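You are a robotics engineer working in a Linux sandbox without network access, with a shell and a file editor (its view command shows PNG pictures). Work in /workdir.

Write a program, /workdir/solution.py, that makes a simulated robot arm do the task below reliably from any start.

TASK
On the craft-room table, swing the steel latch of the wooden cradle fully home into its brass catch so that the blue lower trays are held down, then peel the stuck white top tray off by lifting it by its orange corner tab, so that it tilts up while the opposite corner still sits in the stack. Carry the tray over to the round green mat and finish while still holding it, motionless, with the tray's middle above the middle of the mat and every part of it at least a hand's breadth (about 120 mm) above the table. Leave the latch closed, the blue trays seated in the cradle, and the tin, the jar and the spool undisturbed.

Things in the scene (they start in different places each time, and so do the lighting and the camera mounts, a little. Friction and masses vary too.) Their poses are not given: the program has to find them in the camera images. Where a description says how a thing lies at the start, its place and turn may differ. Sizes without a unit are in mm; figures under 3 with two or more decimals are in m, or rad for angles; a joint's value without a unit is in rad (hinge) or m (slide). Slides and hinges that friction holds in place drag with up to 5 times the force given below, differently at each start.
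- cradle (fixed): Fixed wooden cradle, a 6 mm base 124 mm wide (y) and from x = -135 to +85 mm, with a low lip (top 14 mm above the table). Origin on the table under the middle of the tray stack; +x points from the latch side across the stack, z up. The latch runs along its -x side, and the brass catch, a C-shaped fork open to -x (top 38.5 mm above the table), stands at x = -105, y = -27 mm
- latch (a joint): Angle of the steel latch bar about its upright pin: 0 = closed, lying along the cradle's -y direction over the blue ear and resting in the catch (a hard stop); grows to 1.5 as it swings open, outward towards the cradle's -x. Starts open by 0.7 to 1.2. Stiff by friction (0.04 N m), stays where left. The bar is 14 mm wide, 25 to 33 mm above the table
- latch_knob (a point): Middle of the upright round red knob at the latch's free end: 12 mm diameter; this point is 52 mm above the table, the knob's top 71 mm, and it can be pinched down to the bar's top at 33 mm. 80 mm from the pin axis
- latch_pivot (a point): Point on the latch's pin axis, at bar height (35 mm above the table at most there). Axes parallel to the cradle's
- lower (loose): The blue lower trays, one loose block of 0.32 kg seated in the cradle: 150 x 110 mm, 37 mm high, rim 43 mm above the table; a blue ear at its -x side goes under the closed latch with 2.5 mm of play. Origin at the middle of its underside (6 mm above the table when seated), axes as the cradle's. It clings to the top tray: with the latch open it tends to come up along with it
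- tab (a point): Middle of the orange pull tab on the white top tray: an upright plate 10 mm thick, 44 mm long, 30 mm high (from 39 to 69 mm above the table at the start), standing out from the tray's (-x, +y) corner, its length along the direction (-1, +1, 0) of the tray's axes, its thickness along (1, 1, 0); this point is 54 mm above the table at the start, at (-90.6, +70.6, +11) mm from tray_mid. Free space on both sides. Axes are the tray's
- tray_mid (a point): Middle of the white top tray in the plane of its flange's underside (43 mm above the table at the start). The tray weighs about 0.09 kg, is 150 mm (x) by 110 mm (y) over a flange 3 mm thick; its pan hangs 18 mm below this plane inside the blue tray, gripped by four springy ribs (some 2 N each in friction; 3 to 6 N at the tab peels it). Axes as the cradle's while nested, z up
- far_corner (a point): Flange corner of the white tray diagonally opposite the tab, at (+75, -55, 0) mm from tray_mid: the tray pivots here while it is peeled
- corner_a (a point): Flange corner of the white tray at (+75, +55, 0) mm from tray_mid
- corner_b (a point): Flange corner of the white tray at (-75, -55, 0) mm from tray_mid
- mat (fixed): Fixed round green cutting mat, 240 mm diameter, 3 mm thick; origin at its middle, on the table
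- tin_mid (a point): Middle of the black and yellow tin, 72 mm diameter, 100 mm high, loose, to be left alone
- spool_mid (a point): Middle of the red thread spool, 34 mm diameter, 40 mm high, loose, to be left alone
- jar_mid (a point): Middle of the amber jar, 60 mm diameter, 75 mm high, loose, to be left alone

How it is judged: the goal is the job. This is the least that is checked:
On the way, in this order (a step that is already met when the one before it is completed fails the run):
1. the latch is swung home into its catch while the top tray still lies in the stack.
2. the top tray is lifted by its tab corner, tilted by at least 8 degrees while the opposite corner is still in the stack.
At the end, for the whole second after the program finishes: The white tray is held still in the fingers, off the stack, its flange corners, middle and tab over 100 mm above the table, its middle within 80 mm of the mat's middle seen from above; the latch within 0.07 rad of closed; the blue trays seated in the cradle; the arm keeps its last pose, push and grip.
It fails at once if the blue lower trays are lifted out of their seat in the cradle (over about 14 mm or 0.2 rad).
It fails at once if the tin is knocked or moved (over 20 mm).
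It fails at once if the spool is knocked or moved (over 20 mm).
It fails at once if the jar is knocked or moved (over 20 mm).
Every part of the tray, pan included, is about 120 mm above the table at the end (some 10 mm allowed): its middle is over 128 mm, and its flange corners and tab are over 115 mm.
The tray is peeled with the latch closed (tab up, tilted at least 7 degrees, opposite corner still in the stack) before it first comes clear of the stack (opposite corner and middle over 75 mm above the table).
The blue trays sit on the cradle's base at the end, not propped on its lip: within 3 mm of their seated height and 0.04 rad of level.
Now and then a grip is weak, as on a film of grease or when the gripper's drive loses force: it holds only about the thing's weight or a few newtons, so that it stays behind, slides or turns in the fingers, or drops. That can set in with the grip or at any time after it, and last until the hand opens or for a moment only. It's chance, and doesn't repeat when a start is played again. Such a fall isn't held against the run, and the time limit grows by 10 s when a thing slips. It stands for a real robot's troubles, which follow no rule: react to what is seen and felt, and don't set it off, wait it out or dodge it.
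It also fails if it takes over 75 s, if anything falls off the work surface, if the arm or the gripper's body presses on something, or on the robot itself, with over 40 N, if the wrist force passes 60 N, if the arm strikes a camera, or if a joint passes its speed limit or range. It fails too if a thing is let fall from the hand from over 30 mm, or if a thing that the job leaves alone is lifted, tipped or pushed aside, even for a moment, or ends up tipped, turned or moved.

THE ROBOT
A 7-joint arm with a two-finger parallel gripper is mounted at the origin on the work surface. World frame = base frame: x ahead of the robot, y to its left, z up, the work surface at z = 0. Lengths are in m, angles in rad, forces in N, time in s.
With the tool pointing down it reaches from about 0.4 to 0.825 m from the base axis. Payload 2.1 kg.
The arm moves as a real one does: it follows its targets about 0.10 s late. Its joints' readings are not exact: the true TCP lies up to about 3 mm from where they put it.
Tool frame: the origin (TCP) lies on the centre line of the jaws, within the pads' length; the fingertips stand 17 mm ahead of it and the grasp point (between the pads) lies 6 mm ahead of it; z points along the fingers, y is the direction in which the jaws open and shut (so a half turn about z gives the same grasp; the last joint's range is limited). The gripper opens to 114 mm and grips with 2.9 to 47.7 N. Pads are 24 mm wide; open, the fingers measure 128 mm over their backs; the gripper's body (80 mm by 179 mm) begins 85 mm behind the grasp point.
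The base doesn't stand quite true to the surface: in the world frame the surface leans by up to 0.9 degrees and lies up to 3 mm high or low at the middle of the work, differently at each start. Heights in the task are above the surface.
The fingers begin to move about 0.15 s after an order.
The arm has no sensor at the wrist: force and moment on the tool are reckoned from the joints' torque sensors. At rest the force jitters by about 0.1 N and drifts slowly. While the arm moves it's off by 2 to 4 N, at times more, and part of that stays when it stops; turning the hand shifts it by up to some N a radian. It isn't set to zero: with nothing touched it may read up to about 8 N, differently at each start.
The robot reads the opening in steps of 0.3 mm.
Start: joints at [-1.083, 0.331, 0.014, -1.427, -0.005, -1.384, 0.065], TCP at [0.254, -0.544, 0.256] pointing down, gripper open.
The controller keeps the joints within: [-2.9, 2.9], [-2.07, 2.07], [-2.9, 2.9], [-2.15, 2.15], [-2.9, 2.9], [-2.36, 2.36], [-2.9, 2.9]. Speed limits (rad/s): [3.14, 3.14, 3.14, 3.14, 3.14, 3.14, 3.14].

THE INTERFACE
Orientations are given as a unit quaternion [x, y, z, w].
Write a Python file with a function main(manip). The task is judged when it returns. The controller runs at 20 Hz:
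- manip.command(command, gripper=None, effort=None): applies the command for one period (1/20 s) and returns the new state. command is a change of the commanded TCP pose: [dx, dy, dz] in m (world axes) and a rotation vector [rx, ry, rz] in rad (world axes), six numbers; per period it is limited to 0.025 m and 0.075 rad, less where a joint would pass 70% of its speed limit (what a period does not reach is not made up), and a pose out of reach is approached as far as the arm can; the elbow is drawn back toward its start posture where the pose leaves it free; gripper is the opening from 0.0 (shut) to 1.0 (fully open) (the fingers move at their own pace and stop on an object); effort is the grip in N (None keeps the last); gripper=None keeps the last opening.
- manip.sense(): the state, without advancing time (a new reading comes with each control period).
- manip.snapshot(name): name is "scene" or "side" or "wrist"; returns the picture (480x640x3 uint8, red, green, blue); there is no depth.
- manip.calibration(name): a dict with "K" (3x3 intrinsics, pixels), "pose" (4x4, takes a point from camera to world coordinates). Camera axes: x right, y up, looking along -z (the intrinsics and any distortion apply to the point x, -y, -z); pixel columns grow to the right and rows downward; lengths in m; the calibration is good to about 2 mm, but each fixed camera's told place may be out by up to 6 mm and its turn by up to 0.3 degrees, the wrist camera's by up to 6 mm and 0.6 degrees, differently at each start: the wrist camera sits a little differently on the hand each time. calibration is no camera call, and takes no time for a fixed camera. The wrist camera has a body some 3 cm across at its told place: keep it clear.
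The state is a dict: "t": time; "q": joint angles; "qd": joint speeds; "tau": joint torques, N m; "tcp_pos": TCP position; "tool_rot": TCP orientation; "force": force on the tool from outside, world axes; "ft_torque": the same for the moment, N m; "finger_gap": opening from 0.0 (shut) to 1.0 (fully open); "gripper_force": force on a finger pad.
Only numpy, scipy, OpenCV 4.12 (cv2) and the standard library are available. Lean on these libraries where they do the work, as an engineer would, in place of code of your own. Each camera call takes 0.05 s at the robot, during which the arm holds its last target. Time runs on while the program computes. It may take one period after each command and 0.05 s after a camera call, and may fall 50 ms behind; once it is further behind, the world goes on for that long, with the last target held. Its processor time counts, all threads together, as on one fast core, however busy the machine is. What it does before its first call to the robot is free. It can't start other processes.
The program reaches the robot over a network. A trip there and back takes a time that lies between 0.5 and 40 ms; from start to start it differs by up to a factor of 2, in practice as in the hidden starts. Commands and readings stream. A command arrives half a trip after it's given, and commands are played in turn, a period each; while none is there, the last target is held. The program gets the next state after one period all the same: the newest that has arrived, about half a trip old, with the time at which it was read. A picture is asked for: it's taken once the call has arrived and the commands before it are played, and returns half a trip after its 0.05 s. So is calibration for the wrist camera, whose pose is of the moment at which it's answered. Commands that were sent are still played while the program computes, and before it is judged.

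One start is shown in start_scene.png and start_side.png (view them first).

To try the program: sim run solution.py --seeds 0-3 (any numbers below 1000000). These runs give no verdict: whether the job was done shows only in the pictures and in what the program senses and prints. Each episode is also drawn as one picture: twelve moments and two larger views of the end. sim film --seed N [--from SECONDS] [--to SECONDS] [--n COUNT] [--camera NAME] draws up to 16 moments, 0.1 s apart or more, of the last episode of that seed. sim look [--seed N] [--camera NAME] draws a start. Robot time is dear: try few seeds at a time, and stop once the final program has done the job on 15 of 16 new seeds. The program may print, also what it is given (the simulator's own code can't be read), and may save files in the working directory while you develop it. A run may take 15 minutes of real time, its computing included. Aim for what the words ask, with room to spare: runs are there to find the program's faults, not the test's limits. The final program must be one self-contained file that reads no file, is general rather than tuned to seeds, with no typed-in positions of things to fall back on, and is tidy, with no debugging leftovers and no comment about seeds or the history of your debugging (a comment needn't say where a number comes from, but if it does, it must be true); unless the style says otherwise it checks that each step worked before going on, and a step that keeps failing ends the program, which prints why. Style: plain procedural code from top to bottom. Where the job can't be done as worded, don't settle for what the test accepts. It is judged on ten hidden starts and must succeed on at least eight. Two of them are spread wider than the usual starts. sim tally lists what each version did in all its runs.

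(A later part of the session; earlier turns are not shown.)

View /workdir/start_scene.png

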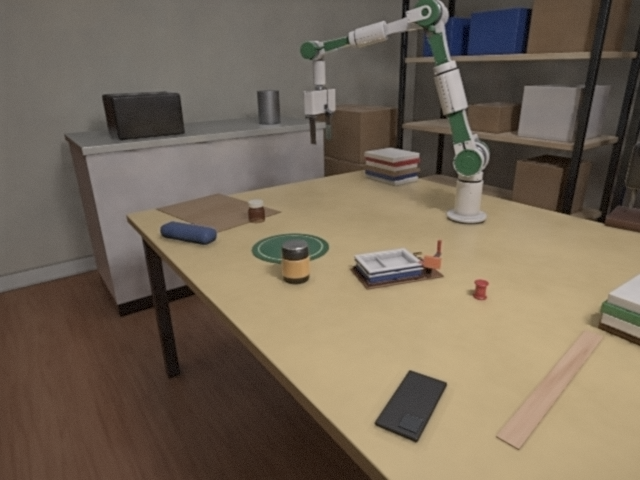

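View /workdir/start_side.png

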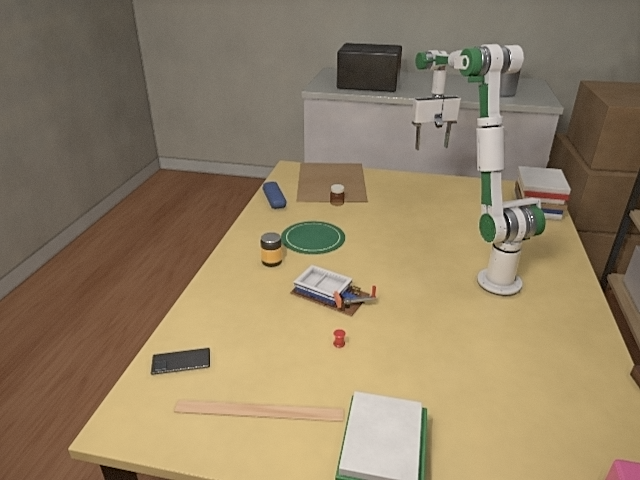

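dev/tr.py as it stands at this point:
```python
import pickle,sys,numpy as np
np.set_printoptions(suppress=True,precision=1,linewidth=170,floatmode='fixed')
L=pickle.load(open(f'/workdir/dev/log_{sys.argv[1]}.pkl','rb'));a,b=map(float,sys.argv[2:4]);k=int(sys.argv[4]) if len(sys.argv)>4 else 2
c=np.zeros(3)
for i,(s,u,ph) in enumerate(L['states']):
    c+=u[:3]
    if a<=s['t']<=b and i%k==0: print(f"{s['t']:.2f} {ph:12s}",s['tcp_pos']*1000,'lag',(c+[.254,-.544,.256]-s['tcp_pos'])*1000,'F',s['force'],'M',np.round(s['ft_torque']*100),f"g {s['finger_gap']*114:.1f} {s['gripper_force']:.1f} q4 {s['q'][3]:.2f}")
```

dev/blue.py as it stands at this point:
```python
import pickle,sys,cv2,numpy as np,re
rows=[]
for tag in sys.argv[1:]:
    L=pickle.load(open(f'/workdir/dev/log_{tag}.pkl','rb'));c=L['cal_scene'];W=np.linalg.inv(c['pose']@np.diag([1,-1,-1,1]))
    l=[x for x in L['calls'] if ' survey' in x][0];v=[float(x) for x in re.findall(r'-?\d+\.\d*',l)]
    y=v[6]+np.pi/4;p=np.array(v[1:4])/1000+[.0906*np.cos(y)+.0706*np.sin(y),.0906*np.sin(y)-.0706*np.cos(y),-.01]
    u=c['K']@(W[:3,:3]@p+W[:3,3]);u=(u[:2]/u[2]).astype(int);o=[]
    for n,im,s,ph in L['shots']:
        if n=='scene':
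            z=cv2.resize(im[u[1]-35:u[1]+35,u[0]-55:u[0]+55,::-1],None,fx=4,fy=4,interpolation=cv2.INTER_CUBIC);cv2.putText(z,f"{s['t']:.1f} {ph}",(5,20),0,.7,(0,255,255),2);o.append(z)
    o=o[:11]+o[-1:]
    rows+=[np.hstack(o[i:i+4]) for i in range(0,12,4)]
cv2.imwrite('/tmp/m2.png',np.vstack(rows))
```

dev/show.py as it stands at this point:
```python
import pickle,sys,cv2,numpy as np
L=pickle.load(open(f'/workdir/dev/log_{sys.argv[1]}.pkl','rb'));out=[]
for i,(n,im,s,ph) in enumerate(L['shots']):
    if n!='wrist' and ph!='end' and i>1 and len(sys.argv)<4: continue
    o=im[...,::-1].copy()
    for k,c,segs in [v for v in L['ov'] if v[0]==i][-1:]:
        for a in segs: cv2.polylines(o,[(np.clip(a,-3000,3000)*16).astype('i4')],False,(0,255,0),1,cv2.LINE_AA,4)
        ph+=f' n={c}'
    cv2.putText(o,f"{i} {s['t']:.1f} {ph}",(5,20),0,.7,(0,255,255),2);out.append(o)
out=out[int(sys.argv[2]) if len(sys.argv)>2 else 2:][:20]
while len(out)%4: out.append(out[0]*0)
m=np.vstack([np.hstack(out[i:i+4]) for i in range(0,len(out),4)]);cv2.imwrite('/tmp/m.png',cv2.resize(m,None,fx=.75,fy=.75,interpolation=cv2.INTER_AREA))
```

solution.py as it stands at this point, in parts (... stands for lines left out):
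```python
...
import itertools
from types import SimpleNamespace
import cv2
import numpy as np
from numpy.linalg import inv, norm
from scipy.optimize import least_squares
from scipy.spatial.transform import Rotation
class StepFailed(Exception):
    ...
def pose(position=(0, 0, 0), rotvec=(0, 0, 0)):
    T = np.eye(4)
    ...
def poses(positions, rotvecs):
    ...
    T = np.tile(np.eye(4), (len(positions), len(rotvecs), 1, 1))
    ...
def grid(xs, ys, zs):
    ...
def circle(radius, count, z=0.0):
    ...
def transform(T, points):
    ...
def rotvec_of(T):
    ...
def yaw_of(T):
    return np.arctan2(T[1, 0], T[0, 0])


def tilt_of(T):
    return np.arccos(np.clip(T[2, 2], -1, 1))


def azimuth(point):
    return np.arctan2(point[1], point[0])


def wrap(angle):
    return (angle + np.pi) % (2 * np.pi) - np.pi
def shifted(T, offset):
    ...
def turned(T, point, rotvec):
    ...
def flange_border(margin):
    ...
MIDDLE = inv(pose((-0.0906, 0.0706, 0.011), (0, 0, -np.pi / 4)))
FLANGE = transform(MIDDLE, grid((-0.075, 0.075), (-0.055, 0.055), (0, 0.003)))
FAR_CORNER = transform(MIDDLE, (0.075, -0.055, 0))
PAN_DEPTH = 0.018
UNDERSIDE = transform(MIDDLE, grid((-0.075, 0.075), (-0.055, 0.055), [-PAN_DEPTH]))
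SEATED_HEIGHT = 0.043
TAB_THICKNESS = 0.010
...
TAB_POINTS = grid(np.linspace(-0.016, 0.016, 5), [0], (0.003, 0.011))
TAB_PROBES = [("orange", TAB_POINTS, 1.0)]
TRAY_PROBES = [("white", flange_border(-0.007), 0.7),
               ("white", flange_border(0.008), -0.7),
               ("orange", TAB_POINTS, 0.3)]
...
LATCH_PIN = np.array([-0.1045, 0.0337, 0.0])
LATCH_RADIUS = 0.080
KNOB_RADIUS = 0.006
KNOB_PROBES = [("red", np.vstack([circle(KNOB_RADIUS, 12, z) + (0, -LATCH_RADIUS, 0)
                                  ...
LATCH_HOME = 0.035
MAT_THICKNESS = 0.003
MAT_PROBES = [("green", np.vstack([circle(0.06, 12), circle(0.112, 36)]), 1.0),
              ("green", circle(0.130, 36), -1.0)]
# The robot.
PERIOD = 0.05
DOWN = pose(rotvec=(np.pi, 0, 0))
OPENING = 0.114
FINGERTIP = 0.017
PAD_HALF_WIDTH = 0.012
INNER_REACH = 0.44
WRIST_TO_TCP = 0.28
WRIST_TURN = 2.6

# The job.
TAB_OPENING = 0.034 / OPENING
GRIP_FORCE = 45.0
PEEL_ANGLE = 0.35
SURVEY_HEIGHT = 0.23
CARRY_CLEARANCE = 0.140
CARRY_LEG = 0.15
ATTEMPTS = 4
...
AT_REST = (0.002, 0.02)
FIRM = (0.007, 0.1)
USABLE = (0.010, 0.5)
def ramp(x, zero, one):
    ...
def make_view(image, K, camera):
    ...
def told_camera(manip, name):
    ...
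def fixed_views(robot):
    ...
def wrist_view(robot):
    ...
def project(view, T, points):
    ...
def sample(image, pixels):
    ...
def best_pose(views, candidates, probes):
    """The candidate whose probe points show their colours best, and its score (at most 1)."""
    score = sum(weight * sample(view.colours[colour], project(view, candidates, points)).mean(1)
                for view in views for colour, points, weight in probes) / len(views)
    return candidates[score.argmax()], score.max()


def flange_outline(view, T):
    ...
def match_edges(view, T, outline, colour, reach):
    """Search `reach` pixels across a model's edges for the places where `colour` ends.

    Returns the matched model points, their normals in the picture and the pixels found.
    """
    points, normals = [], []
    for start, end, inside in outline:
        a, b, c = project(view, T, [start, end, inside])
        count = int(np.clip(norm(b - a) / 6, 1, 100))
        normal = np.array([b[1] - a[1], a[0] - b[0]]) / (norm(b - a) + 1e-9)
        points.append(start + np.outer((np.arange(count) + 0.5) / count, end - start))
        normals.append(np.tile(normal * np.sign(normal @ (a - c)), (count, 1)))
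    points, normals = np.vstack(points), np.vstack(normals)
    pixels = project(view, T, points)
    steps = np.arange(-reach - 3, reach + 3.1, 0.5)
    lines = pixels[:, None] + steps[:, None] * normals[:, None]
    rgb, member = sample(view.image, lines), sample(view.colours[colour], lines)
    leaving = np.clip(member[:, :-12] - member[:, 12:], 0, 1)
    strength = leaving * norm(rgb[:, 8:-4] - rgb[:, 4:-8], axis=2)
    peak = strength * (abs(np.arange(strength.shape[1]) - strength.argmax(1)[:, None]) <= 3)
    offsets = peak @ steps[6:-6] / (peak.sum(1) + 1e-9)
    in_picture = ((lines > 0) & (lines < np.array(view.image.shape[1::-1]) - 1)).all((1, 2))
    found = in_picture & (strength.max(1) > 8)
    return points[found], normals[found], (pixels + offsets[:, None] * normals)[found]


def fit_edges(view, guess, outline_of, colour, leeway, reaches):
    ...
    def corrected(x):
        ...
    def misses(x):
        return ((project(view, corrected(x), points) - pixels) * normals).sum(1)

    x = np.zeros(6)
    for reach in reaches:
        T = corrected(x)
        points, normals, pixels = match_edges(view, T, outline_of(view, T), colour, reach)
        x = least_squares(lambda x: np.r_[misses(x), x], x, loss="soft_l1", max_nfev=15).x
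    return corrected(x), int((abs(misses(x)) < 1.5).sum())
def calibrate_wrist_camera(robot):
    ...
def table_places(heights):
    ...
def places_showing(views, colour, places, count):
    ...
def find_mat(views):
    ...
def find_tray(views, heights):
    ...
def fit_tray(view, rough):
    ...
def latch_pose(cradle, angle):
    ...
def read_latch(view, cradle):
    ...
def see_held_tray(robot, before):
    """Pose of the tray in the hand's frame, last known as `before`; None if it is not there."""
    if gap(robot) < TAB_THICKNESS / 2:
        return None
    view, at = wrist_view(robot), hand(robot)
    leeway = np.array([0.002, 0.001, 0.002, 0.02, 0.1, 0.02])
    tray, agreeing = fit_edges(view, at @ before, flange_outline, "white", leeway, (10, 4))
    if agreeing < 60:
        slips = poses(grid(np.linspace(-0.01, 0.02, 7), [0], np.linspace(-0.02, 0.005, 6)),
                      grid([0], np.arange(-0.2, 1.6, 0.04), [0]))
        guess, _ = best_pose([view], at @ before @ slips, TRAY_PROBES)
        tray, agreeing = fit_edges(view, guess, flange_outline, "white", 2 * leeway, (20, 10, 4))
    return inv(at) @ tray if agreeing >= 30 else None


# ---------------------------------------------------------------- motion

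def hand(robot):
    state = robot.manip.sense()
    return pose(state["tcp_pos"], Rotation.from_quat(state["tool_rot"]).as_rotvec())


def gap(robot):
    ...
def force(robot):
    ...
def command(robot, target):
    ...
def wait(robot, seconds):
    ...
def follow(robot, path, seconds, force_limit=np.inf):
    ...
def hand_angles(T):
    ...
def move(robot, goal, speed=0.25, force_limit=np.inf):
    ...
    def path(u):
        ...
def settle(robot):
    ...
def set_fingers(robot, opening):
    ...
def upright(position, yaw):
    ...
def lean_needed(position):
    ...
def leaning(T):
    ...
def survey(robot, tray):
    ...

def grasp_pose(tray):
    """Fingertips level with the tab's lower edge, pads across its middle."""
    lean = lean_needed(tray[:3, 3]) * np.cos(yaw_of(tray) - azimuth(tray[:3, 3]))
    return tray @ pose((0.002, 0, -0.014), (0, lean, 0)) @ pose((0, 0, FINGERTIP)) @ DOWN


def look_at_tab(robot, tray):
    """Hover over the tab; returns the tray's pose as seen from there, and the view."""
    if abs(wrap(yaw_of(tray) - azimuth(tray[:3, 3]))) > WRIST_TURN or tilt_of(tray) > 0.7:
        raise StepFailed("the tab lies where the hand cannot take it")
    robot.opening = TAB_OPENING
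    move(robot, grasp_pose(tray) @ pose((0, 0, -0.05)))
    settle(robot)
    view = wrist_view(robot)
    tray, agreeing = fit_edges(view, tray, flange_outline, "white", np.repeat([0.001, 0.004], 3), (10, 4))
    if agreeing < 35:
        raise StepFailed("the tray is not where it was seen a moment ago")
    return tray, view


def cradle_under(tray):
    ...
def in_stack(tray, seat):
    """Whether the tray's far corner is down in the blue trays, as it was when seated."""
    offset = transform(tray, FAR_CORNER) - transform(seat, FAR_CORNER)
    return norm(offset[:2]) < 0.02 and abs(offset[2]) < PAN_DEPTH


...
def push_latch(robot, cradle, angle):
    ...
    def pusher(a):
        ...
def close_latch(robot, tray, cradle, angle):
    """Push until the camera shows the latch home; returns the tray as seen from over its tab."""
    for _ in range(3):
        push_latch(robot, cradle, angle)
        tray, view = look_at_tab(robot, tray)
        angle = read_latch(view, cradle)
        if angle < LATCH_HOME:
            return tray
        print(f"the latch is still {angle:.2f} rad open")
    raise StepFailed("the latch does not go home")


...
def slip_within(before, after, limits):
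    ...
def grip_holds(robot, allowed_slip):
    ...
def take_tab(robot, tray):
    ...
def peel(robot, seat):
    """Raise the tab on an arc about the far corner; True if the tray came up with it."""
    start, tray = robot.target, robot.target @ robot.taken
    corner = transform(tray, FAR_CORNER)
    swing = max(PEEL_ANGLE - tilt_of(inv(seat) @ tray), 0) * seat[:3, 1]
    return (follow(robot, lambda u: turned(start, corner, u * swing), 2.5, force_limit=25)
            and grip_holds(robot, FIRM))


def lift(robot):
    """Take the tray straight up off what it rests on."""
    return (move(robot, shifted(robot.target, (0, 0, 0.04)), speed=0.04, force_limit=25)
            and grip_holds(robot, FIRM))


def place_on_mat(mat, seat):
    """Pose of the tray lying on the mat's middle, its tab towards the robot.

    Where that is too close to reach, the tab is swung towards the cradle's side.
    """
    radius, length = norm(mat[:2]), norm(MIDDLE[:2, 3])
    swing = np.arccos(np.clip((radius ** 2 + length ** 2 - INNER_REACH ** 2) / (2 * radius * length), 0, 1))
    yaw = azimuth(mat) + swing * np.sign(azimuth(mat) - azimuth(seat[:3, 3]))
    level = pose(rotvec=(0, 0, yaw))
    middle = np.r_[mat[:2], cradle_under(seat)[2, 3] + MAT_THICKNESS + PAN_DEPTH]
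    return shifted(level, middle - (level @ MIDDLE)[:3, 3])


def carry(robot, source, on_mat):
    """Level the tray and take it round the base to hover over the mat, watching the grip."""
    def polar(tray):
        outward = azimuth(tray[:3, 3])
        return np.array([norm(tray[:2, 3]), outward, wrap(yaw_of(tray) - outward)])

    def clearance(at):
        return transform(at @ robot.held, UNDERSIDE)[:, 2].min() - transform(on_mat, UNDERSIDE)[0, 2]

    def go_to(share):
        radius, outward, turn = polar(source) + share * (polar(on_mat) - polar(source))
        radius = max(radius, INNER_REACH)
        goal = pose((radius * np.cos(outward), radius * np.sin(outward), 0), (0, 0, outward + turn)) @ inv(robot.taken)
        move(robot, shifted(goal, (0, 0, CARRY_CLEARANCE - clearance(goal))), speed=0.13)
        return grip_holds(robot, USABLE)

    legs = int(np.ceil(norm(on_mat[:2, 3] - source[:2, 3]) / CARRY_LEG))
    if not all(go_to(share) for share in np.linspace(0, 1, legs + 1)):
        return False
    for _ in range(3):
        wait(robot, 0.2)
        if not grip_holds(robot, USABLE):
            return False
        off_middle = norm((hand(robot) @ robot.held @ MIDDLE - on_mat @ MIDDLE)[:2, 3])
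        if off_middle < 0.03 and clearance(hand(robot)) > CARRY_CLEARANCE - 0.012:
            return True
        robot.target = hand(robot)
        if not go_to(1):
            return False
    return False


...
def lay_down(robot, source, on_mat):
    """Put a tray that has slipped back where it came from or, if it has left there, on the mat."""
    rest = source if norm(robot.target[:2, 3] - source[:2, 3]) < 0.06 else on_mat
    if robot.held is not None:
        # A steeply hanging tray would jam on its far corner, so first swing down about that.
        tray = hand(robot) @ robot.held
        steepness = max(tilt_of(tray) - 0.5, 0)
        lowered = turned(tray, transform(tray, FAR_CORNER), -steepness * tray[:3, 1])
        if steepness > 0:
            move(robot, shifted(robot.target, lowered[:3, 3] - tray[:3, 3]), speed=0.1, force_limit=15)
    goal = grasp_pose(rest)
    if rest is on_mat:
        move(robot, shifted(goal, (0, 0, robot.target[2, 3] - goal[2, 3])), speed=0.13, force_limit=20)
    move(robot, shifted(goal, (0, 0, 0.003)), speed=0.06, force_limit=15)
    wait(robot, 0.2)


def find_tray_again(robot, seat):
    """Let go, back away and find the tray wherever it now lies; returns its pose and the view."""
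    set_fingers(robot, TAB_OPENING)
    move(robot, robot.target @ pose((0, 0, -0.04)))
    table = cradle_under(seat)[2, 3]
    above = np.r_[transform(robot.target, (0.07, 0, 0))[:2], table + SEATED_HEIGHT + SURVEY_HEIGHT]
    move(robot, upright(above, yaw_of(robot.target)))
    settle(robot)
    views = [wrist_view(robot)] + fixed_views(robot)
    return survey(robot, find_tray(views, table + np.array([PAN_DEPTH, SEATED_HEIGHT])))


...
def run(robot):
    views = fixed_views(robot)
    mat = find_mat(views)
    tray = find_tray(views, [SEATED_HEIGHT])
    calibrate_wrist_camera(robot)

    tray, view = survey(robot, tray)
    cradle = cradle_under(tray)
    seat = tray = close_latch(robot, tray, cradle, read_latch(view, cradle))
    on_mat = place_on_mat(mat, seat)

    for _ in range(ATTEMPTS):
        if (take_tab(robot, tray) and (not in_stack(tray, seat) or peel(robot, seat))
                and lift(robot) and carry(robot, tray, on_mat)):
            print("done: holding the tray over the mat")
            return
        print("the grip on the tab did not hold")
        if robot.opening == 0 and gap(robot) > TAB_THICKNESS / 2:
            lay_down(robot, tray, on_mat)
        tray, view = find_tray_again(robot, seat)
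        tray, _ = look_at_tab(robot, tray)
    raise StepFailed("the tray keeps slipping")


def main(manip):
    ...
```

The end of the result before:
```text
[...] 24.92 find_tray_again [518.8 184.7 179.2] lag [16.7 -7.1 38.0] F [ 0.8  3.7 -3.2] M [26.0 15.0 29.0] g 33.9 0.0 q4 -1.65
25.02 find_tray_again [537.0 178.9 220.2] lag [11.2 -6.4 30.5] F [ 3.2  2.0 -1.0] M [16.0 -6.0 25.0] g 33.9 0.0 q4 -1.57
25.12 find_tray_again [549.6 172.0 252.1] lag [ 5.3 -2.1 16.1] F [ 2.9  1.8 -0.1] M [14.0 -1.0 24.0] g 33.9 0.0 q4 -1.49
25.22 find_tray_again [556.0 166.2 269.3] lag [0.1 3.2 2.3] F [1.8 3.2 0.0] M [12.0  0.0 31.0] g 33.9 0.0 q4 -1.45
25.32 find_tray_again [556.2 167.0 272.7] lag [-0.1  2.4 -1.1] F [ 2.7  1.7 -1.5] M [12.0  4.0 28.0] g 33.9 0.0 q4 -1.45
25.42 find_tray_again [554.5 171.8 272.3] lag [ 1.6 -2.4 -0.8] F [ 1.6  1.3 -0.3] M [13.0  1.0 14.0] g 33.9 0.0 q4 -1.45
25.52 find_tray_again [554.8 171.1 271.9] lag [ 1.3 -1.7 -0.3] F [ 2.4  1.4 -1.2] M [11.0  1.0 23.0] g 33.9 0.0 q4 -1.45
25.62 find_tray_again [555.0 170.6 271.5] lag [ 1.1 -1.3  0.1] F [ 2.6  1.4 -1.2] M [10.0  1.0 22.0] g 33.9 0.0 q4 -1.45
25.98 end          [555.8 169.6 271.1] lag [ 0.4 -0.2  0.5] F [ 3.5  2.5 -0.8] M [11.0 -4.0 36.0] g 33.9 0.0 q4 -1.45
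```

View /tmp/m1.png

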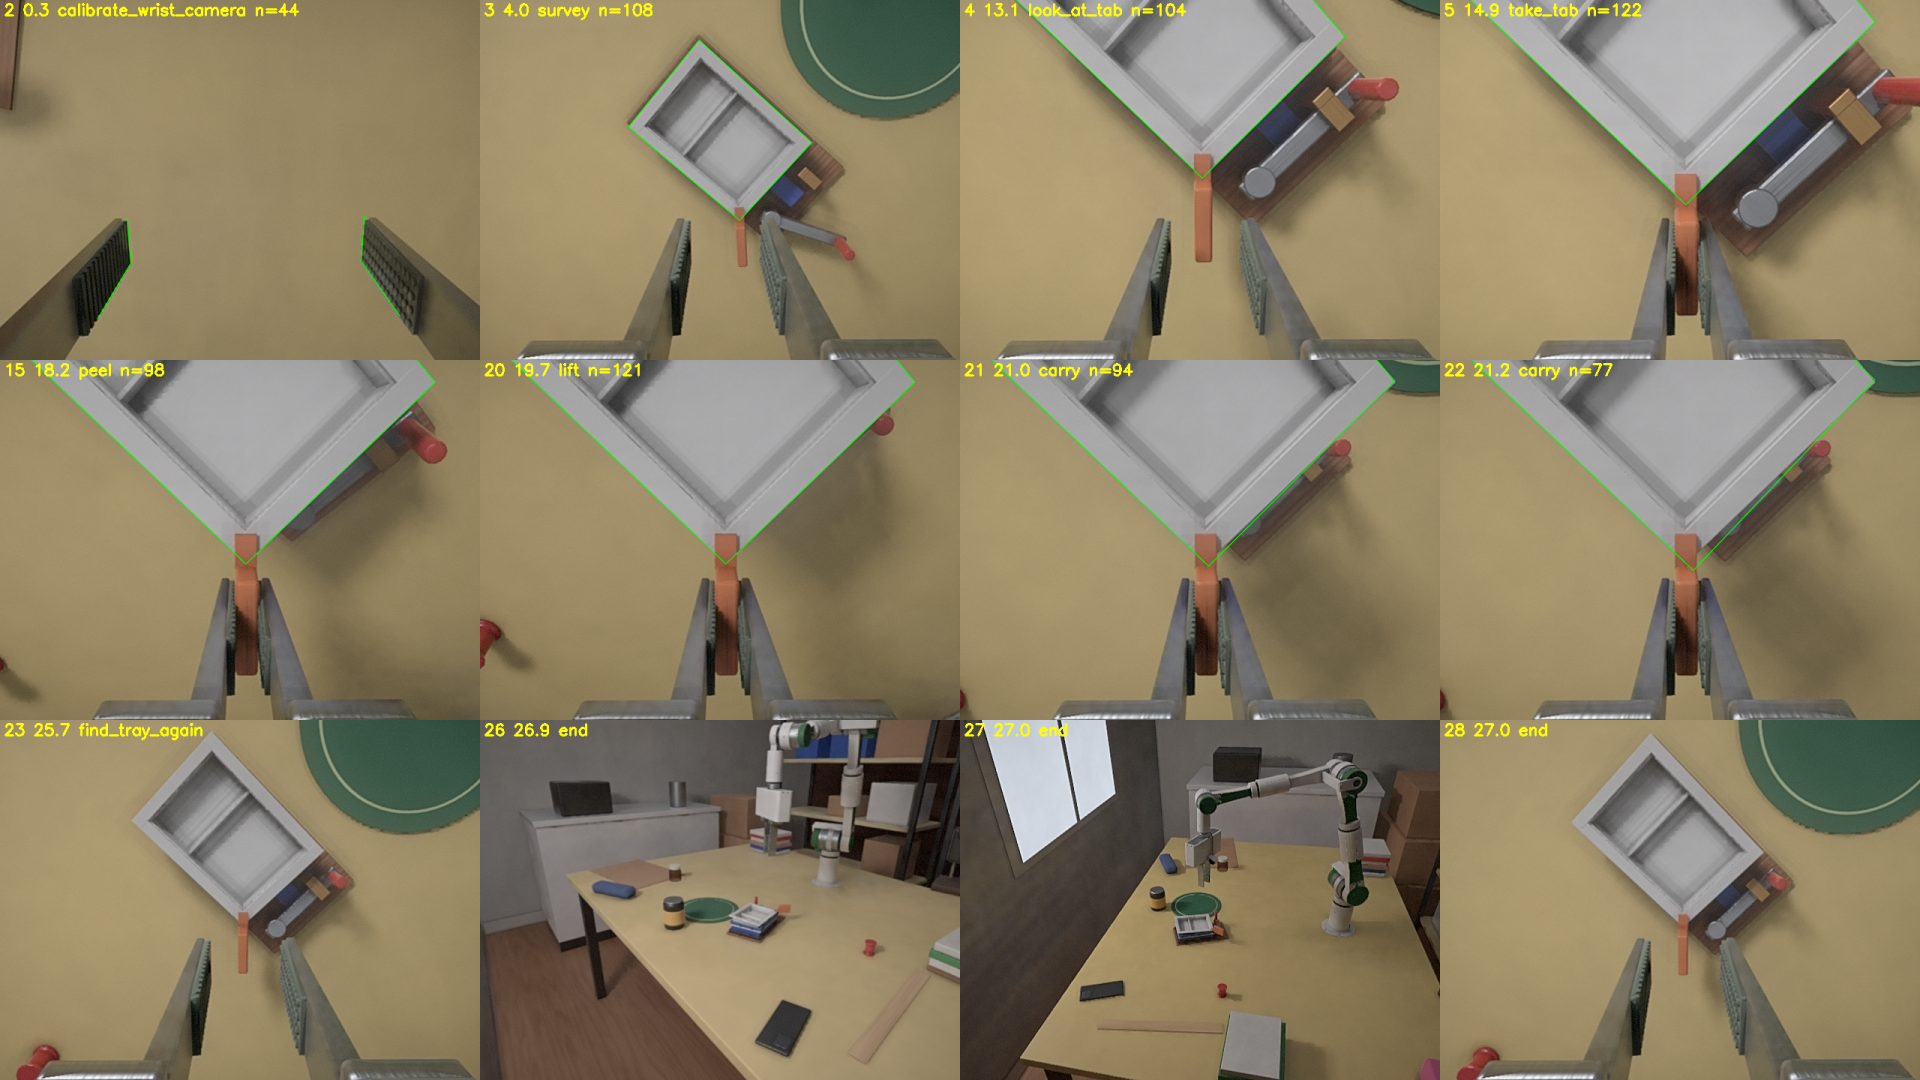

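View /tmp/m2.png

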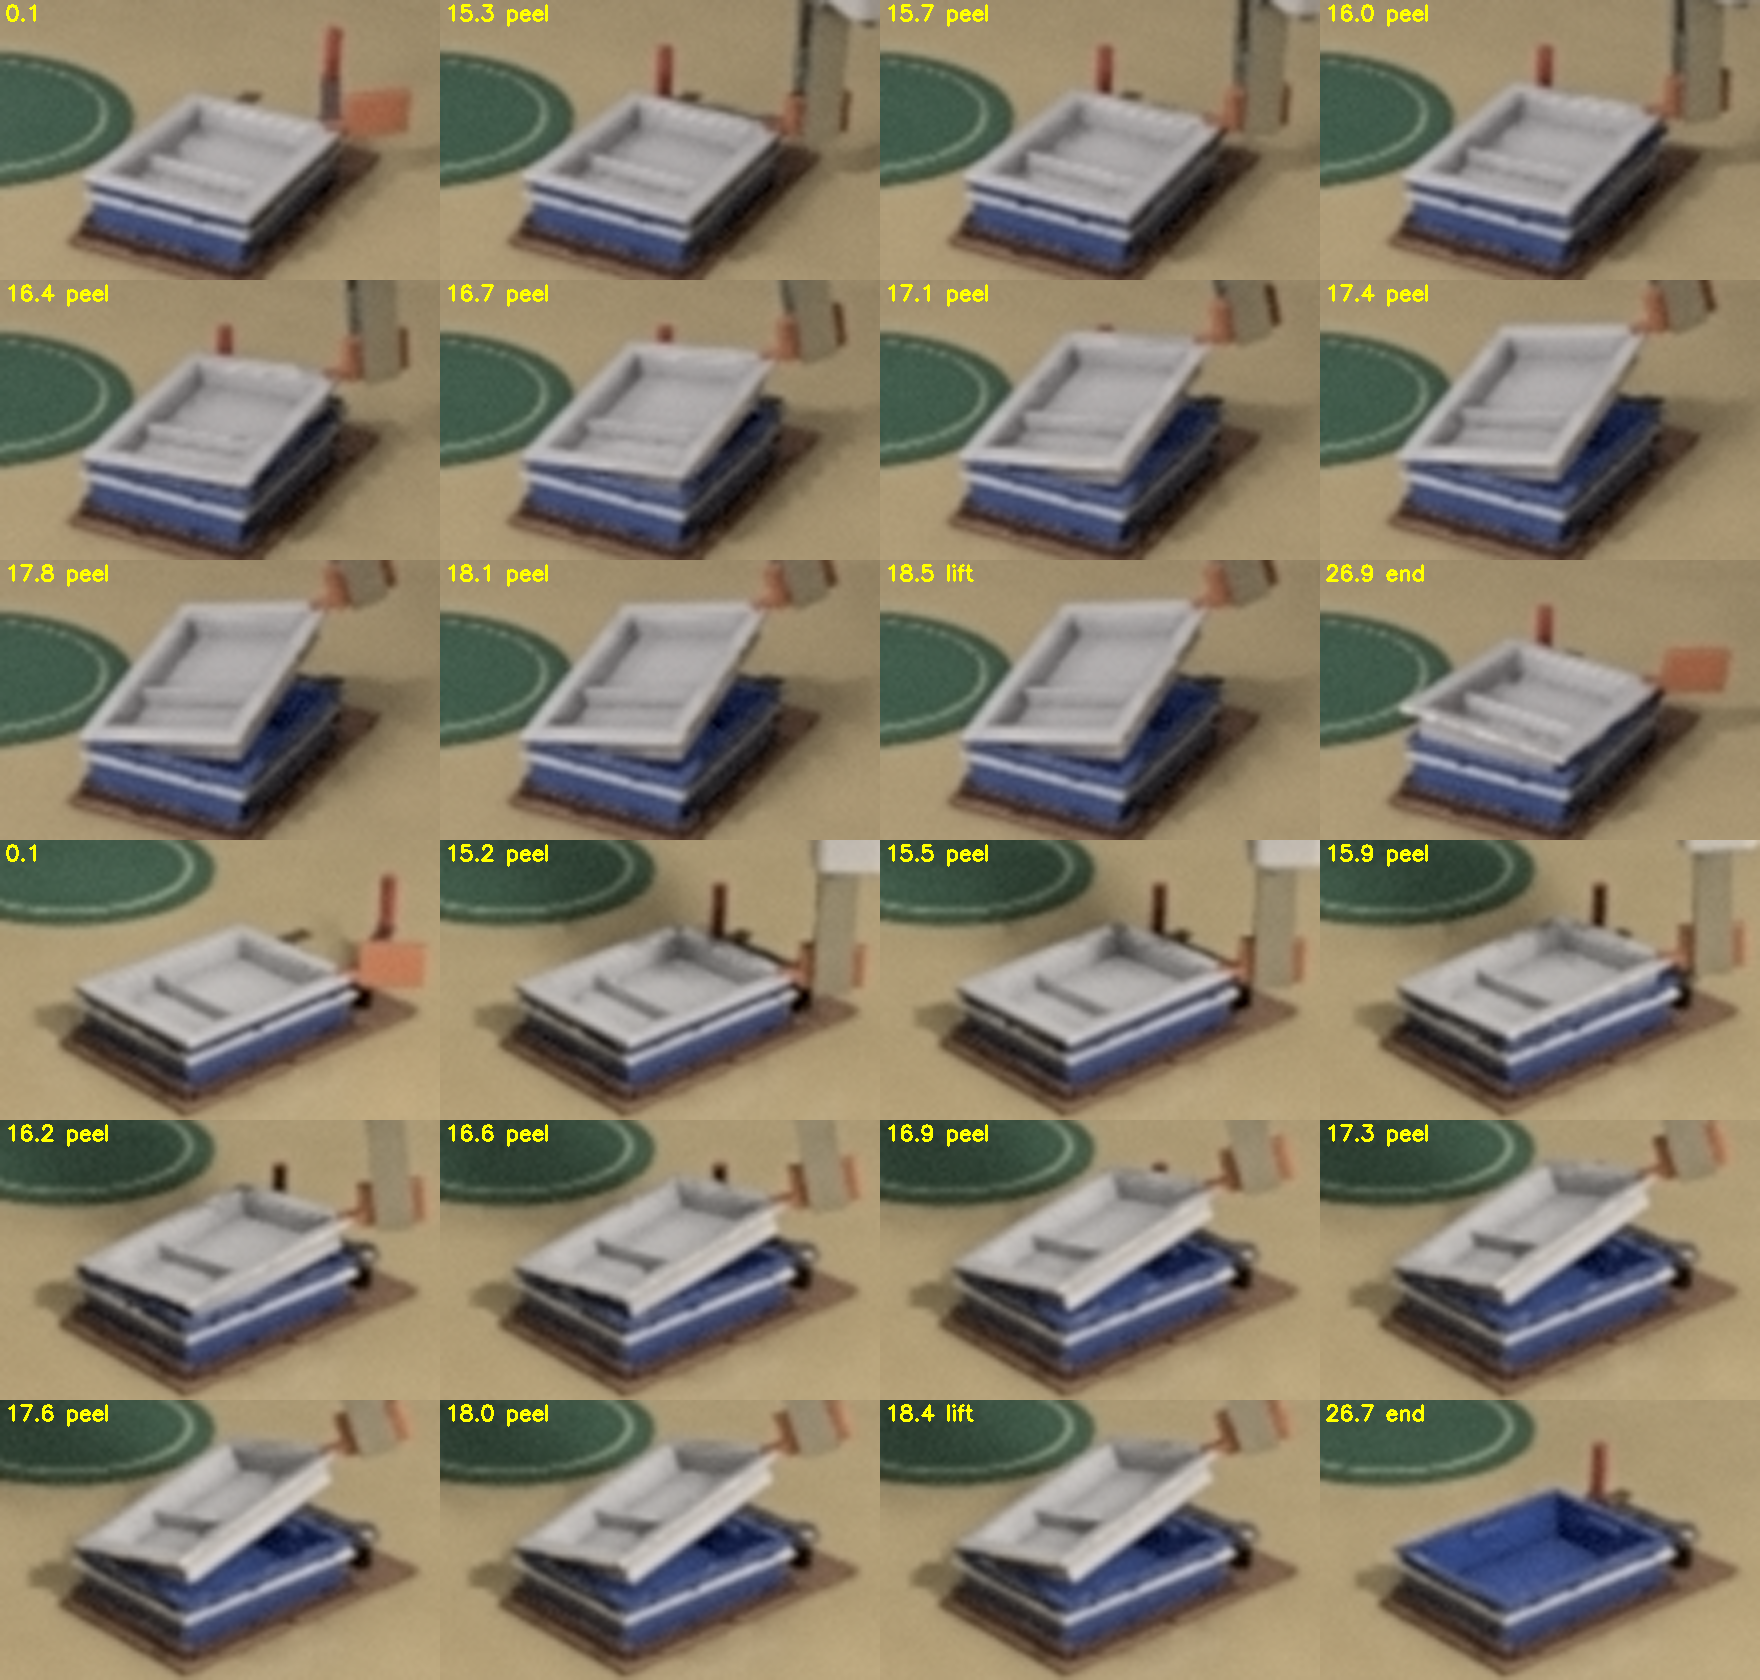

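```bash
cd /workdir; python3 dev/tr.py 1834 17.7 18.9 1 | cut -c1-20,90-; python3 - <<'E'
s=open('/workdir/solution.py').read()
def rep(a,b):
    global s
    assert a in s,a
    s=s.replace(a,b)
rep('''    score = sum(weight * sample(view.colours[colour], project(view, candidates, points)).mean(1)
                for view in views for colour, points, weight in probes) / len(views)
''','''    score = np.concatenate([
        sum(weight * sample(view.colours[colour], project(view, batch, points)).mean(1)
            for view in views for colour, points, weight in probes) / len(views)
        for batch in np.array_split(candidates, len(candidates) // 5000 + 1)])
''')
rep('''    leaving = np.clip(member[:, :-12] - member[:, 12:], 0, 1)
''','''    # Close to the model, an edge also counts against a like colour, such as steel or glare.
    leaving = np.clip(member[:, :-12] - (0.5 if reach <= 4 else 1.0) * member[:, 12:], 0, 1)
''')
rep('''        x = least_squares(lambda x: np.r_[misses(x), x], x, loss="soft_l1", max_nfev=15).x
''','''        x = least_squares(lambda x: np.r_[np.arcsinh(misses(x) * 4 / reach) / 2, x], x, max_nfev=15).x
''')
a=s.index("    leeway = np.array([0.002, 0.001");b=s.index("# ---------------------------------------------------------------- motion")
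s=s[:a]+'''    leeway = np.array([0.002, 0.0005, 0.002, 0.005, 0.03, 0.005])
    tray, agreeing = fit_edges(view, at @ before, flange_outline, "white", leeway, (4, 3))
    if agreeing < 85:
        slips = poses(grid(np.linspace(-0.012, 0.018, 11), [0], np.linspace(-0.021, 0.006, 10)),
                      grid([0], np.arange(-0.2, 1.6, 0.04), [0]))
        guess, _ = best_pose([view], at @ before @ slips, TRAY_PROBES)
        moved = fit_edges(view, guess, flange_outline, "white", 3 * leeway, (16, 8, 4, 3))
        tray, agreeing = max((tray, agreeing), moved, key=lambda fit: fit[1])
    return inv(at) @ tray if agreeing >= 40 else None


'''+s[b:]
rep('''def azimuth(point):''','''def droop_of(tray):
    """How far the tray slopes down from its tab towards its far corner."""
    return np.arcsin(-tray[2, 0])


def azimuth(point):''')
rep("max(PEEL_ANGLE - tilt_of(inv(seat) @ tray), 0) * seat[:3, 1]","max(PEEL_ANGLE - droop_of(inv(seat) @ tray), 0) * tray[:3, 1]")
rep("steepness = max(tilt_of(tray) - 0.5, 0)","steepness = max(droop_of(tray) - 0.5, 0)")
rep('''    """Whether the tray's far corner is down in the blue trays, as it was when seated."""
    offset = transform(tray, FAR_CORNER) - transform(seat, FAR_CORNER)
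    return norm(offset[:2]) < 0.02 and abs(offset[2]) < PAN_DEPTH
''','''    """Whether the tray lies so near its seat that the blue trays' ribs may hold it."""
    return norm(((tray - seat) @ MIDDLE)[:3, 3]) < 0.03
''')
a=s.index("def place_on_mat");b=s.index("def carry(")
s=s[:a]+'''def place_on_mat(mat, table):
    """Pose of the tray lying on the mat's middle, its tab towards the robot."""
    level = pose(rotvec=(0, 0, azimuth(mat)))
    middle = np.r_[mat[:2], table + MAT_THICKNESS + PAN_DEPTH]
    return shifted(level, middle - (level @ MIDDLE)[:3, 3])


'''+s[b:]
rep("        radius = max(radius, INNER_REACH)\n","")
rep("place_on_mat(mat, seat)","place_on_mat(mat, cradle[2, 3])")
rep("def find_tray_again(robot, seat):","def find_tray_again(robot, table):")
rep("    table = cradle_under(seat)[2, 3]\n","")
rep("find_tray_again(robot, seat)","find_tray_again(robot, cradle[2, 3])")
rep("shifted(goal, (0, 0, 0.003))","shifted(goal, (0, 0, 0.006))")
rep("WRIST_TO_TCP = 0.28","WRIST_TO_TCP = 0.32")
open('/workdir/solution.py','w').write(s)
E
cat > dev/replay.py <<'E'
import sys,pickle,re,time;sys.path.insert(0,'/workdir')
import solution as S,numpy as np,cv2
from solution import *
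np.set_printoptions(suppress=True,precision=3)
class M:
    def sense(s):return s.st
    def snapshot(s,n):return s.im
    def calibration(s,n):return s.L['cal_'+n]
outs=[]
for tag in sys.argv[1:]:
    m=M();m.L=L=pickle.load(open(f'/workdir/dev/log_{tag}.pkl','rb'));r=SimpleNamespace(manip=m);tray=None;held=None
    fe=S.fit_edges;N=[]
    def fe2(*a):
        o=fe(*a);N.append(o[1]);return o
    S.fit_edges=fe2
    for n,im,st,ph in L['shots']:
        if n!='wrist':continue
        m.im,m.st=im,st;N.clear();t=time.process_time()
        if ph.startswith('calib'): calibrate_wrist_camera(r);T=r.eye
        elif ph=='survey':
            v=[float(x) for x in re.findall(r'-?\d+\.\d*',[x for x in L['calls'] if ' find_tray ' in x and float(x.split()[0])<st['t']][-1])]
            T=tray=fit_tray(wrist_view(r),pose(np.array(v[1:4])/1000,v[4:7]))[0];cr=cradle_under(tray)
        elif ph=='look_at_tab':
            vw=wrist_view(r);T=tray=S.fit_edges(vw,tray,flange_outline,'white',np.repeat([.001,.004],3),(10,4))[0];held=None
            o=im[...,::-1].copy()
            for p in project(vw,latch_pose(cr,0),np.vstack([circle(.006,16,.071)+(0,-.08,0),circle(.009,24,.035),circle(.006,16,.033)+(0,-.08,0)])):cv2.circle(o,tuple(np.round(p).astype(int)),0,(0,255,0))
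            outs.append(cv2.resize(o[50:300,360:640],None,fx=2.2,fy=2.2))
        elif ph in('take_tab','peel','lift','carry'):
            if held is None:held=inv(hand(r))@tray
            h=see_held_tray(r,held)
            if h is None: print(ph,None,N);continue
            held=h;T=DOWN@held
        else:continue
        print(tag,f"{st['t']:.1f} {ph[:9]:9s}",np.round(T[:3,3]*1000,1),rotvec_of(T),N,f'{time.process_time()-t:.2f}s')
    S.fit_edges=fe
cv2.imwrite('/tmp/m.png',np.hstack(outs))
E
python3 dev/replay.py 1595 0580 1834
```

View /tmp/m.png

```text
17.72 peel         [23.0   1.0] g 9.8 32.2 q4 -1.55
17.77 peel         [24.0   0.0] g 9.8 32.2 q4 -1.55
17.82 peel         [25.0   1.0] g 9.8 32.2 q4 -1.55
17.87 peel         [23.0   2.0] g 9.8 32.2 q4 -1.55
17.92 peel         [25.0   1.0] g 9.8 32.2 q4 -1.55
18.07 lift         [21.0   1.0] g 9.8 32.2 q4 -1.55
18.12 lift         [23.0   3.0] g 9.8 32.2 q4 -1.55
18.17 lift         [25.0   3.0] g 9.8 32.2 q4 -1.55
18.22 lift         [31.0   3.0] g 9.8 32.2 q4 -1.55
18.27 lift         [35.0   4.0] g 9.8 32.2 q4 -1.55
18.32 lift         [37.0   4.0] g 9.8 32.2 q4 -1.54
18.43 lift         [31.0   1.0] g 9.8 32.2 q4 -1.54
18.48 lift         [24.0   2.0] g 9.8 32.2 q4 -1.54
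18.52 lift         [25.0   1.0] g 9.8 32.2 q4 -1.54
18.57 lift         [16.0   1.0] g 9.8 32.2 q4 -1.53
18.62 lift         [22.0   2.0] g 9.8 45.0 q4 -1.53
18.68 lift         [.0  1.0] g 9.8 45.0 q4 -1.53
18.77 lift         [15.0   0.0] g 9.8 45.0 q4 -1.52
18.82 lift         [20.0   3.0] g 9.8 45.0 q4 -1.52
18.88 lift         [12.0   1.0] g 9.8 45.0 q4 -1.52
1595 0.3 calibrate [  73.6   -9.8 -158.3] [-0.197 -0.188  1.572] [41] 0.04s
1595 2.7 survey    [ 525.5 -119.5   55.1] [-0.001  0.003 -1.218] [118] 0.04s
1595 11.6 look_at_t [ 524.8 -119.4   54.3] [ 0.     0.004 -1.218] [105] 0.01s
1595 13.2 take_tab  [-1.9  0.2 -2.8] [ 0.    -0.005 -0.002] [122] 0.02s
1595 15.9 peel      [-2.1 -0.2 -5.2] [ 0.001 -0.021 -0.001] [114] 0.02s
1595 17.1 carry     [-2.2 -0.2 -6.2] [ 0.001 -0.029 -0.001] [120] 0.02s
1595 17.9 carry     [-2.   0.2 -3.7] [ 0.    -0.008 -0.002] [117] 0.02s
1595 19.4 carry     [-1.6  0.7 -3. ] [-0.    -0.009 -0.003] [121] 0.02s
1595 20.8 carry     [-1.6  0.7 -2.3] [-0.    -0.001 -0.004] [117] 0.02s
1595 21.4 carry     [-1.5  0.6 -2.1] [-0.     0.002 -0.004] [119] 0.01s
0580 0.3 calibrate [  73.2   -4.  -159.3] [-0.195 -0.189  1.567] [43] 0.03s
0580 4.0 survey    [488.2 195.3  55.7] [-0.014  0.017 -0.374] [108] 0.04s
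0580 13.1 look_at_t [488.  196.1  54.6] [-0.013  0.019 -0.374] [104] 0.02s
0580 14.9 take_tab  [-2.1  0.2 -2.1] [0.    0.002 0.001] [122] 0.01s
0580 18.2 peel      [-2.   0.2 -2.7] [ 0.    -0.001 -0.   ] [120] 0.01s
0580 19.7 lift      [-2.   0.3 -2.8] [ 0.  0. -0.] [121] 0.01s
0580 21.0 carry     [-1.9  0.1 -2.7] [0.    0.002 0.001] [119] 0.01s
0580 21.2 carry     [-1.9  0.1 -2.6] [0.    0.003 0.001] [120] 0.02s
1834 0.4 calibrate [  70.1   -8.1 -157.1] [-0.196 -0.19   1.569] [40] 0.03s
1834 4.0 survey    [527.4 191.9  50.7] [ 0.014 -0.019 -0.709] [109] 0.04s
1834 13.0 look_at_t [527.5 191.5  49.9] [ 0.015 -0.018 -0.711] [101] 0.01s
1834 14.8 take_tab  [-1.5  0.2 -2.7] [ 0.001  0.003 -0.002] [115] 0.01s
1834 18.0 peel      [-1.6  0.4 -3.8] [ 0.    -0.006 -0.007] [97] 0.01s
1834 19.5 lift      [-0.5  0.2 -3.9] [ 0.001  0.046 -0.007] [104] 0.02s
1834 19.8 lift      [-0.9  0.1 -5.1] [ 0.001  0.06  -0.007] [103] 0.02s
1834 21.0 carry     [-1.   0.4 -3.7] [ 0.001  0.066 -0.006] [114] 0.02s
1834 21.3 carry     [-0.8  0.5 -3. ] [ 0.001  0.073 -0.006] [113] 0.01s
1834 22.6 carry     [-1.1  0.8 -4.1] [ 0.001  0.061 -0.008] [114] 0.01s
1834 22.8 carry     [-1.2  0.8 -4.6] [ 0.001  0.055 -0.008] [114] 0.01s
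1834 24.0 carry     [-1.2  0.7 -4.2] [ 0.001  0.06  -0.007] [114] 0.01s
1834 25.2 carry     [-1.   0.8 -4. ] [ 0.001  0.068 -0.006] [111] 0.01s
1834 25.6 carry     [-1.   0.8 -4.1] [ 0.001  0.066 -0.007] [113] 0.02s
```

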